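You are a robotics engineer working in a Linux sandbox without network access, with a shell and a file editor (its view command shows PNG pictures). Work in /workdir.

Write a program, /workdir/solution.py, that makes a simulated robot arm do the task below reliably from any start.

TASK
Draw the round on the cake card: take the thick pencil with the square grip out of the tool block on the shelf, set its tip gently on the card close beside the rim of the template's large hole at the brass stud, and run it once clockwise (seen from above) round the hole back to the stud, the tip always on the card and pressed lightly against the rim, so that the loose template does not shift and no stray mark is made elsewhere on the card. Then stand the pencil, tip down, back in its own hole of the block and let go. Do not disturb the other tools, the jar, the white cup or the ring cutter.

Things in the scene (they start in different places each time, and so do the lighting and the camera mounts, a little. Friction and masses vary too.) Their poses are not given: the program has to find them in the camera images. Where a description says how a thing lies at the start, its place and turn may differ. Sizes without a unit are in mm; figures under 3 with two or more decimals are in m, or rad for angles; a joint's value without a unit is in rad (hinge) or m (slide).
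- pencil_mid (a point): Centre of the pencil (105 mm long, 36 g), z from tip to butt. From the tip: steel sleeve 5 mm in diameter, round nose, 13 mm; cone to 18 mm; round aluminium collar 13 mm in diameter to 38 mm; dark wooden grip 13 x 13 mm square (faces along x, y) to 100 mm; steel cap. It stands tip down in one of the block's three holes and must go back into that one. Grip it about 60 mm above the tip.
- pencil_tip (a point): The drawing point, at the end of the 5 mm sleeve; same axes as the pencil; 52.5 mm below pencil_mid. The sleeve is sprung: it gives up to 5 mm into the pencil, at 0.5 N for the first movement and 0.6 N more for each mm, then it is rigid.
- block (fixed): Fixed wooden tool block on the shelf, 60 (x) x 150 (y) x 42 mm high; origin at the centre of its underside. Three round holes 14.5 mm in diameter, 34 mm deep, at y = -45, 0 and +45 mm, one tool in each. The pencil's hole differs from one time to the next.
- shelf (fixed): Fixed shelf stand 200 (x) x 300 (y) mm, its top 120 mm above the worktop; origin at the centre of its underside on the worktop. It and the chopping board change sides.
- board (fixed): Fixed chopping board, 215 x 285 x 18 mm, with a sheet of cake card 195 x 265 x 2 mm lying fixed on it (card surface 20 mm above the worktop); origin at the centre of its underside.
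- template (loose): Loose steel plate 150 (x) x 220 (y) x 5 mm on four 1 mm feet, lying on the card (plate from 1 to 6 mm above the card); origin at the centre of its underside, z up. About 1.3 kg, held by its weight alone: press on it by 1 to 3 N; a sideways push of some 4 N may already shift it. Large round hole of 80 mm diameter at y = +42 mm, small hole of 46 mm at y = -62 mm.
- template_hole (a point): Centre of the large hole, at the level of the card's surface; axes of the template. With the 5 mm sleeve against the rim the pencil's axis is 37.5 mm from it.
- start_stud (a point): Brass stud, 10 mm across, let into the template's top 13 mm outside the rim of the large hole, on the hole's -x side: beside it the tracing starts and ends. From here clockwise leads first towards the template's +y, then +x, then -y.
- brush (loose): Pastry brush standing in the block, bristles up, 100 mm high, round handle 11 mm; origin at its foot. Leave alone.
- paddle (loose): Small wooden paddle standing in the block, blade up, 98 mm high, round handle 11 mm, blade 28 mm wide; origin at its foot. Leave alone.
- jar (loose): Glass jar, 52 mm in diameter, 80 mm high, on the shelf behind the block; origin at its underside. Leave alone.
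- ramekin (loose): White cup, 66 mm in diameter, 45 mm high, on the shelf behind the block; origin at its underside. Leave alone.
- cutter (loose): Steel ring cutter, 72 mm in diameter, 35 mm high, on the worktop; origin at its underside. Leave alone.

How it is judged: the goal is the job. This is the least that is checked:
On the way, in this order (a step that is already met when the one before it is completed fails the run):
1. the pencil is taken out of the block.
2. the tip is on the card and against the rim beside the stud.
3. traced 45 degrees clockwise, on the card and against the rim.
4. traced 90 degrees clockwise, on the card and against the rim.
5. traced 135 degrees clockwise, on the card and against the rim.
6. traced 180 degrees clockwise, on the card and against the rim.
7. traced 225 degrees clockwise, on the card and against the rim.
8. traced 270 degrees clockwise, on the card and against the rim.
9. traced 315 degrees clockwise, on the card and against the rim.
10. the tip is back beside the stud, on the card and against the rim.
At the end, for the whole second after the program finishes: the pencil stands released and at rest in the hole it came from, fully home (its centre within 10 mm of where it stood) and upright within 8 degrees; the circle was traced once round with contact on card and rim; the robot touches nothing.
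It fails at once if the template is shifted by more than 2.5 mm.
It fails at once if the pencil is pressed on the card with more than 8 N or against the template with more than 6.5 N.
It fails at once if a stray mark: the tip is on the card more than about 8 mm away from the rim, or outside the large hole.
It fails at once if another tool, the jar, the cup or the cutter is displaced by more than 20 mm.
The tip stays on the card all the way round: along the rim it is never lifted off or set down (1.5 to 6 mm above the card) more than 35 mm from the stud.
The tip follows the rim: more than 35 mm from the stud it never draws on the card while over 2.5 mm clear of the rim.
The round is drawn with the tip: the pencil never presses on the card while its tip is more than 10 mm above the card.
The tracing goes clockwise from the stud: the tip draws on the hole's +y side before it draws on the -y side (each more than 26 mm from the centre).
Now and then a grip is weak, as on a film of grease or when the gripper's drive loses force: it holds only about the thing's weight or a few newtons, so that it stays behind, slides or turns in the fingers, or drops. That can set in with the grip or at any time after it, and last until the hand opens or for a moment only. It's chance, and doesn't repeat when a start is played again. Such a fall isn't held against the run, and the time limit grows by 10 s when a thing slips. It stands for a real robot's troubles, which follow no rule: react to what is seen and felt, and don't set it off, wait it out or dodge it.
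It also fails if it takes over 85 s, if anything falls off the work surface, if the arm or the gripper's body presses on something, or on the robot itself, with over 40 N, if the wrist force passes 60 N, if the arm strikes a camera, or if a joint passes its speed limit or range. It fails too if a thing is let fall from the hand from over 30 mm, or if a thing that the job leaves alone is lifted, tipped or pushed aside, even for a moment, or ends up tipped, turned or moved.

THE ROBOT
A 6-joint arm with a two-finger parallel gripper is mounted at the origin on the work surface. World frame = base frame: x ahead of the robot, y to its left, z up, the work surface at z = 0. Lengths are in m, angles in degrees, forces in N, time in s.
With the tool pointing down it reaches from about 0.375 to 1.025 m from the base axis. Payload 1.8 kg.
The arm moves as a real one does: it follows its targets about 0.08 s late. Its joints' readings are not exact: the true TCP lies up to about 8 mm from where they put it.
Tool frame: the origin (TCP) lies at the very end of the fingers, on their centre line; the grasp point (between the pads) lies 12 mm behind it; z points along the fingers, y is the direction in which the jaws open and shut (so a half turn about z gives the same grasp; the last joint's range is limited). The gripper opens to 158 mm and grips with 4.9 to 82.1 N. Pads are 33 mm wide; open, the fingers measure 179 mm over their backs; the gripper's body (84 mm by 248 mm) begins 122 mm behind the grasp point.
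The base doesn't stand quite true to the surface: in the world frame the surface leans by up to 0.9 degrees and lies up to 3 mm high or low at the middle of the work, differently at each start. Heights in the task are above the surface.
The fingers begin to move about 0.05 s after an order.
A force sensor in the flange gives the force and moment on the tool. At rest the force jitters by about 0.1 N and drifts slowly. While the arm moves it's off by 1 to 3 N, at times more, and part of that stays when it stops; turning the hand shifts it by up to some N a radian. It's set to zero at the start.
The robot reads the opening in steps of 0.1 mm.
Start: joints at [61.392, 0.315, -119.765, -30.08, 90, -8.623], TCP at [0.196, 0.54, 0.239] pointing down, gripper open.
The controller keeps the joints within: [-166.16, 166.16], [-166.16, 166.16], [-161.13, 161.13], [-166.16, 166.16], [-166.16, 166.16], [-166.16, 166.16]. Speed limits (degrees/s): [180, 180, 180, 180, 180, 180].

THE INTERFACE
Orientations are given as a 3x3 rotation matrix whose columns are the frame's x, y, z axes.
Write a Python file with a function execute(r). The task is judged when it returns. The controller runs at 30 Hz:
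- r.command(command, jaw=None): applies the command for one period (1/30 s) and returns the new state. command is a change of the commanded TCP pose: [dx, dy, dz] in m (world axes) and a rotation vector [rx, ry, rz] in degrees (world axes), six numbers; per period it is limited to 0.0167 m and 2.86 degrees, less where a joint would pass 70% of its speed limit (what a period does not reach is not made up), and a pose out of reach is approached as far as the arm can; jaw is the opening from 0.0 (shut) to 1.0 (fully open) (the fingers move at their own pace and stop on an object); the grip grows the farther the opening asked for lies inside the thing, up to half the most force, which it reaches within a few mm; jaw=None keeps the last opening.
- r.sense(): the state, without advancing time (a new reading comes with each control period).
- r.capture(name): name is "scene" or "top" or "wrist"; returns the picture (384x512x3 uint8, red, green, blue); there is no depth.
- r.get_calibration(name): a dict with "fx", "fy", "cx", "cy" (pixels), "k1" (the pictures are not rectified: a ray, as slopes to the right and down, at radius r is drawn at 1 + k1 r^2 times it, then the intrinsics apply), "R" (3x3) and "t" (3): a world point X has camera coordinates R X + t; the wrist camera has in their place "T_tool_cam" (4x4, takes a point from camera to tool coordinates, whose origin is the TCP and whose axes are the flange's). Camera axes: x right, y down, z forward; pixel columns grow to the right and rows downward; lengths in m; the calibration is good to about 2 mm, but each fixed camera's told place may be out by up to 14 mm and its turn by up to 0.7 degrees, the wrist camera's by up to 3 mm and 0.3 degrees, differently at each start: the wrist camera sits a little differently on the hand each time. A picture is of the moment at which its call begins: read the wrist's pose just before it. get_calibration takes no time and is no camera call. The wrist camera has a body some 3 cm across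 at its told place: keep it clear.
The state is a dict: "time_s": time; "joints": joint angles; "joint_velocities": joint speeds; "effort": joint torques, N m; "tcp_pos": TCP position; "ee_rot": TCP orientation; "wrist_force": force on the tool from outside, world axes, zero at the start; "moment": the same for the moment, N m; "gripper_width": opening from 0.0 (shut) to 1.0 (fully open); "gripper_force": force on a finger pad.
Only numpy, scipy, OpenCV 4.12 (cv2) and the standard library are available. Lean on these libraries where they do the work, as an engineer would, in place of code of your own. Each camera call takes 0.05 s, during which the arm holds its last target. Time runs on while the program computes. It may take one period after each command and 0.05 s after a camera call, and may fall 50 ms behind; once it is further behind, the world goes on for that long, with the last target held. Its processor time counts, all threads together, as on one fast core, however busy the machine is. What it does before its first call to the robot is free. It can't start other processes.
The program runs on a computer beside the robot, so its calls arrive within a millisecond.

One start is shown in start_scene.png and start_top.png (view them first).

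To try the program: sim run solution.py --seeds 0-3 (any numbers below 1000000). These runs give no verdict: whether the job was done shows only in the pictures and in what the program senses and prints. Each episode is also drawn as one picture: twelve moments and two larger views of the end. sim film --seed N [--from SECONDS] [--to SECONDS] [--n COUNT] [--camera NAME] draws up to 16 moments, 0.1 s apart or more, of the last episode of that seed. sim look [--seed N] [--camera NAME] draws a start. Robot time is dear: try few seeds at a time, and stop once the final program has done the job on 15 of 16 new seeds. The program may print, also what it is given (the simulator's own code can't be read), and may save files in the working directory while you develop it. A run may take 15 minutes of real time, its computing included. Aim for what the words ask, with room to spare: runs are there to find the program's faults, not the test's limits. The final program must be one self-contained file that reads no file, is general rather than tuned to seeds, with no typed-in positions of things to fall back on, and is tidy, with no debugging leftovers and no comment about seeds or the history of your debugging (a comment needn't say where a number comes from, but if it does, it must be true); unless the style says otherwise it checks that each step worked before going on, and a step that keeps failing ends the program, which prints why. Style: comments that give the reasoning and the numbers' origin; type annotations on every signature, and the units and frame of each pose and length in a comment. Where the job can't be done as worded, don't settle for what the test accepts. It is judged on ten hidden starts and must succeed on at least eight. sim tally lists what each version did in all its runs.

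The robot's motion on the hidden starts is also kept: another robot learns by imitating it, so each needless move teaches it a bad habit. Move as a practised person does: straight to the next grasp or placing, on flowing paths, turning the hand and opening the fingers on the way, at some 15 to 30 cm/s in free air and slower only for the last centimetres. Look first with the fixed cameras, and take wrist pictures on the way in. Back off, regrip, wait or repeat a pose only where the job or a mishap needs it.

View /workdir/start_scene.png

View /workdir/start_top.png

```bash
cd /workdir; ls -la; sim --help; sim run --help; sim look --help; sim film --help; nproc; python3 -V
```

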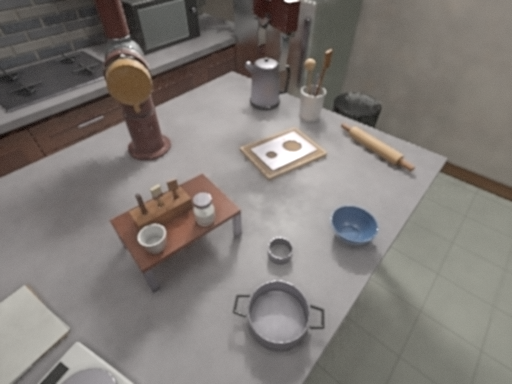

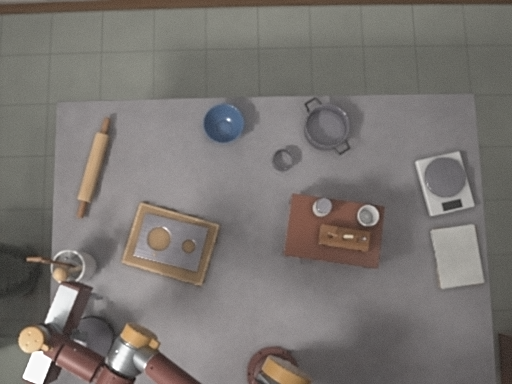

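```text
total 512
drwxr-xr-x  3 agent agent   4096 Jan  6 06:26 .
drwxr-xr-x 23 root  root    4096 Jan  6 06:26 ..
drwxr-xr-x  2 agent agent   4096 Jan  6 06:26 pics
-rw-r--r--  1 agent agent 244853 Jan  1  1970 start_scene.png
-rw-r--r--  1 agent agent 265450 Jan  1  1970 start_top.png
usage: sim [-h] {run,look,film,tally} ...

positional arguments:
  {run,look,film,tally}

options:
  -h, --help            show this help message and exit
usage: sim run [-h] [--seeds SEEDS] [--film] program

positional arguments:
  program

options:
  -h, --help     show this help message and exit
  --seeds SEEDS
  --film
usage: sim look [-h] [--seed SEED] [--camera CAMERA]

options:
  -h, --help       show this help message and exit
  --seed SEED
  --camera CAMERA
usage: sim film [-h] [--seed SEED] [--from START] [--to STOP] [--n N]
                [--camera CAMERA]

options:
  -h, --help       show this help message and exit
  --seed SEED
  --from START
  --to STOP
  --n N
  --camera CAMERA
4
Python 3.13.15
```

```bash
cd /workdir; for s in 0 1 2 3; do for c in top scene wrist; do sim look --seed $s --camera $c; done; done; ls pics; sim tally; python3 -c "import cv2,scipy,numpy;print(cv2.__version__,scipy.__version__,numpy.__version__)"; python3 -c "import matplotlib"
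```

```text
picture: /workdir/pics/look_1.png
picture: /workdir/pics/look_2.png
picture: /workdir/pics/look_3.png
picture: /workdir/pics/look_4.png
picture: /workdir/pics/look_5.png
picture: /workdir/pics/look_6.png
picture: /workdir/pics/look_7.png
picture: /workdir/pics/look_8.png
picture: /workdir/pics/look_9.png
picture: /workdir/pics/look_10.png
picture: /workdir/pics/look_11.png
picture: /workdir/pics/look_12.png
look_1.png
look_10.png
look_11.png
look_12.png
look_2.png
look_3.png
look_4.png
look_5.png
look_6.png
look_7.png
look_8.png
look_9.png
no runs yet
4.12.0 1.16.1 2.3.5
Traceback (most recent call last):
  File "<string>", line 1, in <module>
    import matplotlib
ModuleNotFoundError: No module named 'matplotlib'
```

```bash
cd /workdir; python3 -c "
import cv2,numpy as np
im=[cv2.imread(f'pics/look_{i}.png') for i in range(1,13)]
print(im[0].shape)
cv2.imwrite('m.png',np.vstack([np.hstack(im[3*i:3*i+3]) for i in range(4)]))"
```

View /workdir/m.png

```text
(384, 512, 3)
```

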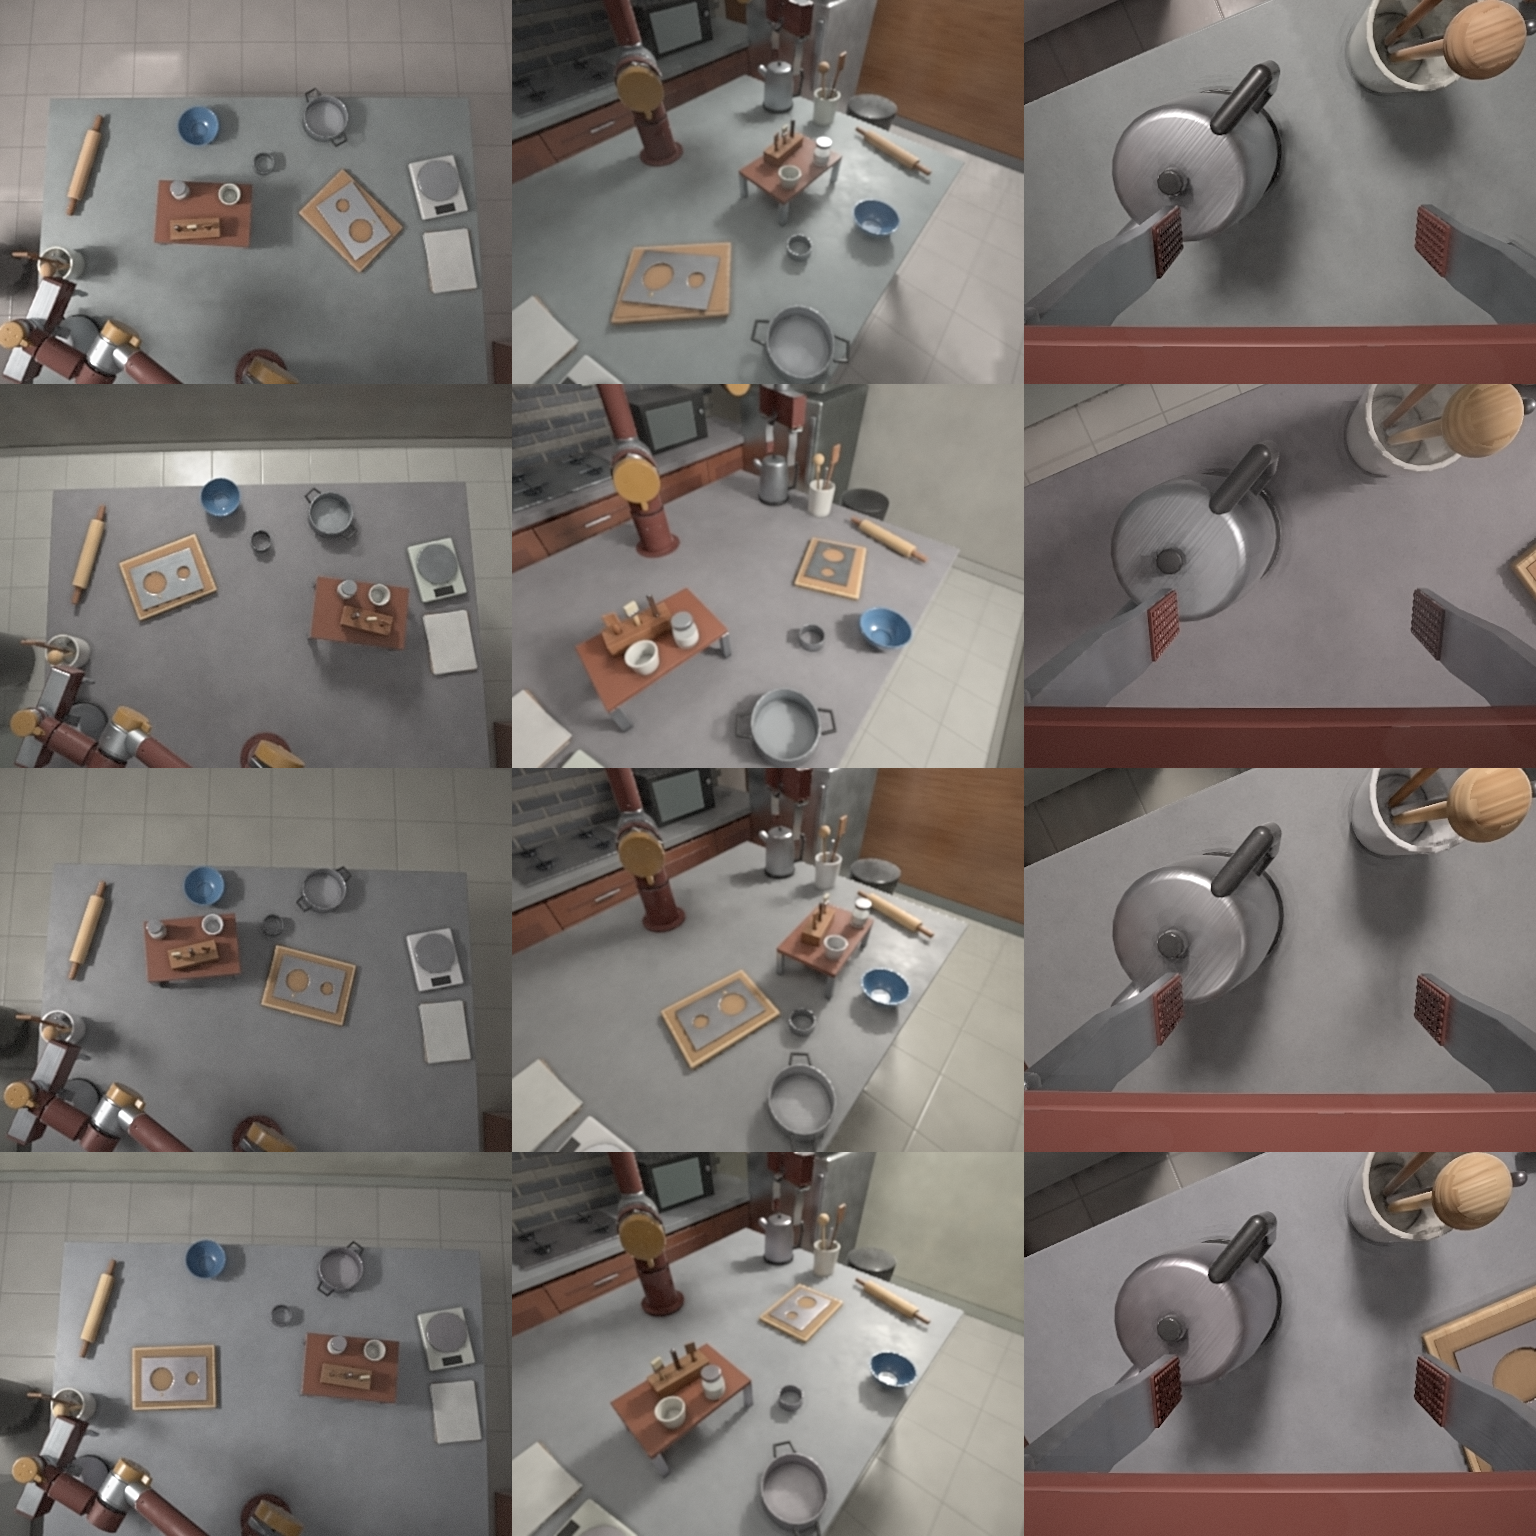

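```bash
cd /workdir; mkdir -p data; cat > grab.py <<'E'
import numpy as np, pickle, glob
def execute(r):
    np.set_printoptions(precision=4,suppress=True)
    n=len(glob.glob('data/s_*.pkl'))
    d={'st':r.sense()}
    for c in ('top','scene','wrist'):
        d[c]=r.capture(c); d[c+'_cal']=r.get_calibration(c)
    import time,os
    key=int(d['top'].astype(np.int64).sum()%100000)
    pickle.dump(d,open(f'data/s_{key}.pkl','wb'))
    print(key)
    if n<2:
        print({k:v for k,v in d.items() if k not in ('top','scene','wrist')})
E
time sim run grab.py --seeds 0-11; ls data
```

```text
seed 0: ran (1.45 s)
  peaks (forces smoothed over 0.04 s; joint_speed as a share of its limit): {'wrist_N': 0.12, 'joint_speed': 0.0}
  printed:
    81232
    {'st': {'time_s': 0.0, 'joints': array([  61.3934,    0.3159, -119.7759,  -29.6983,   90.0022,   -8.6247]), 'joint_velocities': array([-0.097 , -0.0457, -0.0449, -0.016 , -0.3472, -0.0002]), 'effort': array([ -0.0168, -38.16  ,  31.0652,  -5.5183,  -0.0059,   0.0052]), 'tcp_pos': array([0.1955, 0.5385, 0.2371]), 'ee_rot': array([[ 0.3417,  0.9398, -0.0033],
           [ 0.9398, -0.3417, -0.006 ],
           [-0.0068, -0.0011, -1.    ]]), 'wrist_force': array([0., 0., 0.]), 'moment': array([-0.    , -0.0006,  0.0003]), 'gripper_force': 0.0, 'gripper_width': 1.000152014187991}, 'top_cal': {'fx': 485.27560744821676, 'fy': 485.27560744821676, 'cx': 255.63290898243014, 'cy': 203.63847688732596, 'k1': -0.04999192657292477, 'R': array([[-0.013 , -0.9999, -0.0081],
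           [-0.9896,  0.014 , -0.1431],
           [ 0.1432,  0.0061, -0.9897]]), 't': array([0.0229, 0.5672, 1.5799])}, 'scene_cal': {'fx': 295.58554062963026, 'fy': 295.58554062963026, 'cx': 254.8963632165416, 'cy': 191.31091308046382, 'k1': 0.024657217522535028, 'R': array([[ 0.761 ,  0.6487,  0.007 ],
           [ 0.459 , -0.5307, -0.7125],
           [-0.4585,  0.5454, -0.7017]]), 't': array([-0.4285, -0.1389,  1.2215])}, 'wrist_cal': {'fx': 351.14787133142306, 'fy': 351.14787133142306, 'cx': 264.8527158550377, 'cy': 189.99644906635513, 'k1': -0.02777128517533056, 'T_tool_cam': array([[-0.0001, -0.9764, -0.2161,  0.0734],
           [ 1.    , -0.0002,  0.0006, -0.0064],
           [-0.0006, -0.2161,  0.9764, -0.2292],
           [ 0.    ,  0.    ,  0.    ,  1.    ]])}}
seed 1: ran (1.45 s)
  peaks (forces smoothed over 0.04 s; joint_speed as a share of its limit): {'wrist_N': 0.28, 'joint_speed': 0.0}
  printed:
    92205
    {'st': {'time_s': 0.0, 'joints': array([  61.4051,    0.5971, -119.7799,  -29.7024,   90.0115,   -8.6228]), 'joint_velocities': array([-0.2064,  0.0156, -0.0094,  0.0319, -0.1599,  0.1226]), 'effort': array([ -0.3324, -24.3825,  31.0379,  -5.502 ,  -0.0043,   0.0121]), 'tcp_pos': array([0.1951, 0.5383, 0.2343]), 'ee_rot': array([[ 0.3415,  0.9399, -0.0058],
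           [ 0.9398, -0.3416, -0.0102],
           [-0.0116, -0.002 , -0.9999]]), 'wrist_force': array([0., 0., 0.]), 'moment': array([0.0065, 0.0043, 0.0025]), 'gripper_force': 0.0, 'gripper_width': 1.000152014187991}, 'top_cal': {'fx': 485.27560744821676, 'fy': 485.27560744821676, 'cx': 255.63290898243014, 'cy': 203.63847688732596, 'k1': -0.04999192657292477, 'R': array([[-0.0198, -0.9998, -0.0091],
           [-0.9902,  0.0209, -0.138 ],
           [ 0.1382,  0.0062, -0.9904]]), 't': array([0.0555, 0.5533, 1.5982])}, 'scene_cal': {'fx': 295.58554062963026, 'fy': 295.58554062963026, 'cx': 254.8963632165416, 'cy': 191.31091308046382, 'k1': 0.024657217522535028, 'R': array([[ 0.7723,  0.6352,  0.    ],
           [ 0.4257, -0.5175, -0.7423],
           [-0.4715,  0.5733, -0.6701]]), 't': array([-0.4441, -0.1278,  1.2036])}, 'wrist_cal': {'fx': 351.14787133142306, 'fy': 351.14787133142306, 'cx': 264.8527158550377, 'cy': 189.99644906635513, 'k1': -0.02777128517533056, 'T_tool_cam': array([[-0.0001, -0.9764, -0.2161,  0.0734],
           [ 1.    , -0.0002,  0.0006, -0.0064],
           [-0.0006, -0.2161,  0.9764, -0.2292],
           [ 0.    ,  0.    ,  0.    ,  1.    ]])}}
seed 2: ran (1.45 s)
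  peaks (forces smoothed over 0.04 s; joint_speed as a share of its limit): {'wrist_N': 0.73, 'joint_speed': 0.0}
  printed:
    7019
    {'st': {'time_s': 0.0, 'joints': array([  61.3944,    0.3204, -120.3052,  -29.7211,   90.0034,   -8.6221]), 'joint_velocities': array([-0.3047,  0.3567, -0.3145,  0.3517, -0.2398, -0.071 ]), 'effort': array([  0.0595, -38.779 ,  23.5699,  -5.3444,  -0.0015,  -0.0092]), 'tcp_pos': array([0.1932, 0.5344, 0.2319]), 'ee_rot': array([[ 0.3417,  0.9398, -0.0076],
           [ 0.9397, -0.3418, -0.0138],
           [-0.0156, -0.0024, -0.9999]]), 'wrist_force': array([0., 0., 0.]), 'moment': array([-0.0001,  0.0009,  0.0007]), 'gripper_force': 0.0, 'gripper_width': 1.000152014187991}, 'top_cal': {'fx': 485.27560744821676, 'fy': 485.27560744821676, 'cx': 255.63290898243014, 'cy': 203.63847688732596, 'k1': -0.04999192657292477, 'R': array([[ 0.0132, -0.9999,  0.0083],
           [-0.988 , -0.0143, -0.154 ],
           [ 0.1541, -0.0062, -0.988 ]]), 't': array([0.0102, 0.5753, 1.6009])}, 'scene_cal': {'fx': 295.58554062963026, 'fy': 295.58554062963026, 'cx': 254.8963632165416, 'cy': 191.31091308046382, 'k1': 0.024657217522535028, 'R': array([[ 0.753 ,  0.658 , -0.0043],
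           [ 0.4607, -0.5319, -0.7105],
           [-0.4698,  0.5331, -0.7037]]), 't': array([-0.4266, -0.1611,  1.2113])}, 'wrist_cal': {'fx': 351.14787133142306, 'fy': 351.14787133142306, 'cx': 264.8527158550377, 'cy': 189.99644906635513, 'k1': -0.02777128517533056, 'T_tool_cam': array([[-0.0001, -0.9764, -0.2161,  0.0734],
           [ 1.    , -0.0002,  0.0006, -0.0064],
           [-0.0006, -0.2161,  0.9764, -0.2292],
           [ 0.    ,  0.    ,  0.    ,  1.    ]])}}
seed 3: ran (1.45 s)
  peaks (forces smoothed over 0.04 s; joint_speed as a share of its limit): {'wrist_N': 0.24, 'joint_speed': 0.0}
  printed:
    44780
    {'st': {'time_s': 0.0, 'joints': array([  61.388 ,    0.6046, -119.7802,  -29.7042,   89.9981,   -8.6232]), 'joint_velocities': array([-0.2716,  0.0803,  0.142 ,  0.1553, -0.3845, -0.041 ]), 'effort': array([  0.3919, -25.0593,  30.7607,  -5.4573,   0.033 ,  -0.0015]), 'tcp_pos': array([0.1954, 0.5382, 0.2342]), 'ee_rot': array([[ 0.3418,  0.9398, -0.0057],
           [ 0.9397, -0.3418, -0.0104],
           [-0.0117, -0.0017, -0.9999]]), 'wrist_force': array([0., 0., 0.]), 'moment': array([-0.0051,  0.0008,  0.0039]), 'gripper_force': 0.0, 'gripper_width': 1.000152014187991}, 'top_cal': {'fx': 485.27560744821676, 'fy': 485.27560744821676, 'cx': 255.63290898243014, 'cy': 203.63847688732596, 'k1': -0.04999192657292477, 'R': array([[ 0.0236, -0.9997, -0.0034],
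           [-0.99  , -0.0229, -0.1394],
           [ 0.1393,  0.0066, -0.9902]]), 't': array([0.0204, 0.5428, 1.6048])}, 'scene_cal': {'fx': 295.58554062963026, 'fy': 295.58554062963026, 'cx': 254.8963632165416, 'cy': 191.31091308046382, 'k1': 0.024657217522535028, 'R': array([[ 0.7532,  0.6577,  0.0093],
           [ 0.4741, -0.533 , -0.7008],
           [-0.4559,  0.5323, -0.7133]]), 't': array([-0.4255, -0.1775,  1.212 ])}, 'wrist_cal': {'fx': 351.14787133142306, 'fy': 351.14787133142306, 'cx': 264.8527158550377, 'cy': 189.99644906635513, 'k1': -0.02777128517533056, 'T_tool_cam': array([[-0.0001, -0.9764, -0.2161,  0.0733],
           [ 1.    , -0.0002,  0.0006, -0.0064],
           [-0.0006, -0.2161,  0.9764, -0.2292],
           [ 0.    ,  0.    ,  0.    ,  1.    ]])}}
seed 4: ran (1.45 s)
  peaks (forces smoothed over 0.04 s; joint_speed as a share of its limit): {'wrist_N': 0.28, 'joint_speed': 0.0}
  printed:
    96530
seed 5: ran (1.45 s)
  peaks (forces smoothed over 0.04 s; joint_speed as a share of its limit): {'wrist_N': 0.26, 'joint_speed': 0.0}
  printed:
    44400
seed 6: ran (1.45 s)
  peaks (forces smoothed over 0.04 s; joint_speed as a share of its limit): {'wrist_N': 0.14, 'joint_speed': 0.0}
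  printed:
    9732
seed 7: ran (1.45 s)
  peaks (forces smoothed over 0.04 s; joint_speed as a share of its limit): {'wrist_N': 0.26, 'joint_speed': 0.0}
  printed:
    1994
seed 8: ran (1.45 s)
  peaks (forces smoothed over 0.04 s; joint_speed as a share of its limit): {'wrist_N': 0.13, 'joint_speed': 0.0}
  printed:
    36219
seed 9: ran (1.45 s)
  peaks (forces smoothed over 0.04 s; joint_speed as a share of its limit): {'wrist_N': 0.13, 'joint_speed': 0.0}
  printed:
    22092
seed 10: ran (1.45 s)
  peaks (forces smoothed over 0.04 s; joint_speed as a share of its limit): {'wrist_N': 0.28, 'joint_speed': 0.0}
  printed:
    28906
seed 11: ran (1.45 s)
  peaks (forces smoothed over 0.04 s; joint_speed as a share of its limit): {'wrist_N': 0.26, 'joint_speed': 0.0}
  printed:
    81729
12 run
s_1994.pkl
s_22092.pkl
s_28906.pkl
s_36219.pkl
s_44400.pkl
s_44780.pkl
s_7019.pkl
s_81232.pkl
s_81729.pkl
s_92205.pkl
s_96530.pkl
s_9732.pkl

real	0m10.381s
user	0m0.024s
sys	0m0.012s
```

```bash
cd /workdir; i=0; for k in 81232 92205 7019 44780 96530 44400 9732 1994 36219 22092 28906 81729; do mv data/s_$k.pkl data/start_$i.pkl; i=$((i+1)); done
python3 -c "
import cv2,numpy as np,pickle
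D=[pickle.load(open(f'data/start_{i}.pkl','rb')) for i in range(12)]
t=[cv2.resize(d['top'][120:300,100:440,::-1],None,fx=1.8,fy=1.8,interpolation=cv2.INTER_CUBIC) for d in D]
cv2.imwrite('m.png',np.vstack([np.hstack(t[3*i:3*i+3]) for i in range(4)]))
t=[cv2.resize(d['scene'][100:330,60:380,::-1],None,fx=1.9,fy=1.9,interpolation=cv2.INTER_CUBIC) for d in D]
cv2.imwrite('m2.png',np.vstack([np.hstack(t[3*i:3*i+3]) for i in range(4)]))
for d in D:
  for c in ('top','scene'):
    k=d[c+'_cal'];print((-k['R'].T@k['t']).round(3),end=' ')
  print(d['st']['joints'].round(2))
"
```

View /workdir/m.png

View /workdir/m2.png

```text
[0.335 0.005 1.645] [ 0.95  -0.462  0.761] [  61.39    0.32 -119.78  -29.7    90.     -8.62]
[0.328 0.034 1.66 ] [ 0.965 -0.474  0.712] [  61.41    0.6  -119.78  -29.7    90.01   -8.62]
[0.322 0.028 1.67 ] [ 0.965 -0.451  0.736] [  61.39    0.32 -120.31  -29.72   90.     -8.62]
[0.313 0.022 1.665] [ 0.957 -0.46   0.744] [  61.39    0.6  -119.78  -29.7    90.     -8.62]
[0.325 0.023 1.662] [ 0.972 -0.432  0.749] [  61.4     0.6  -119.78  -29.7    90.01   -8.62]
[0.322 0.021 1.646] [ 0.96  -0.472  0.738] [  61.4     0.6  -119.78  -29.7    90.01   -8.62]
[0.363 0.013 1.659] [ 0.961 -0.457  0.751] [  61.4     0.32 -119.78  -29.7    90.01   -8.62]
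[ 2.910e-01 -1.000e-03  1.643e+00] [ 0.937 -0.475  0.717] [  61.39    0.61 -119.78  -29.71   90.     -8.62]
[0.352 0.037 1.66 ] [ 0.991 -0.451  0.716] [  61.4     0.32 -119.78  -29.69   90.     -8.62]
[0.344 0.043 1.667] [ 0.96  -0.44   0.729] [  61.4     0.32 -119.78  -29.69   90.     -8.62]
[0.366 0.006 1.672] [ 0.96  -0.448  0.739] [  61.4     0.6  -119.78  -29.7    90.01   -8.62]
[0.305 0.03  1.667] [ 0.939 -0.433  0.743] [  61.39    0.6  -119.78  -29.7    90.     -8.62]
```

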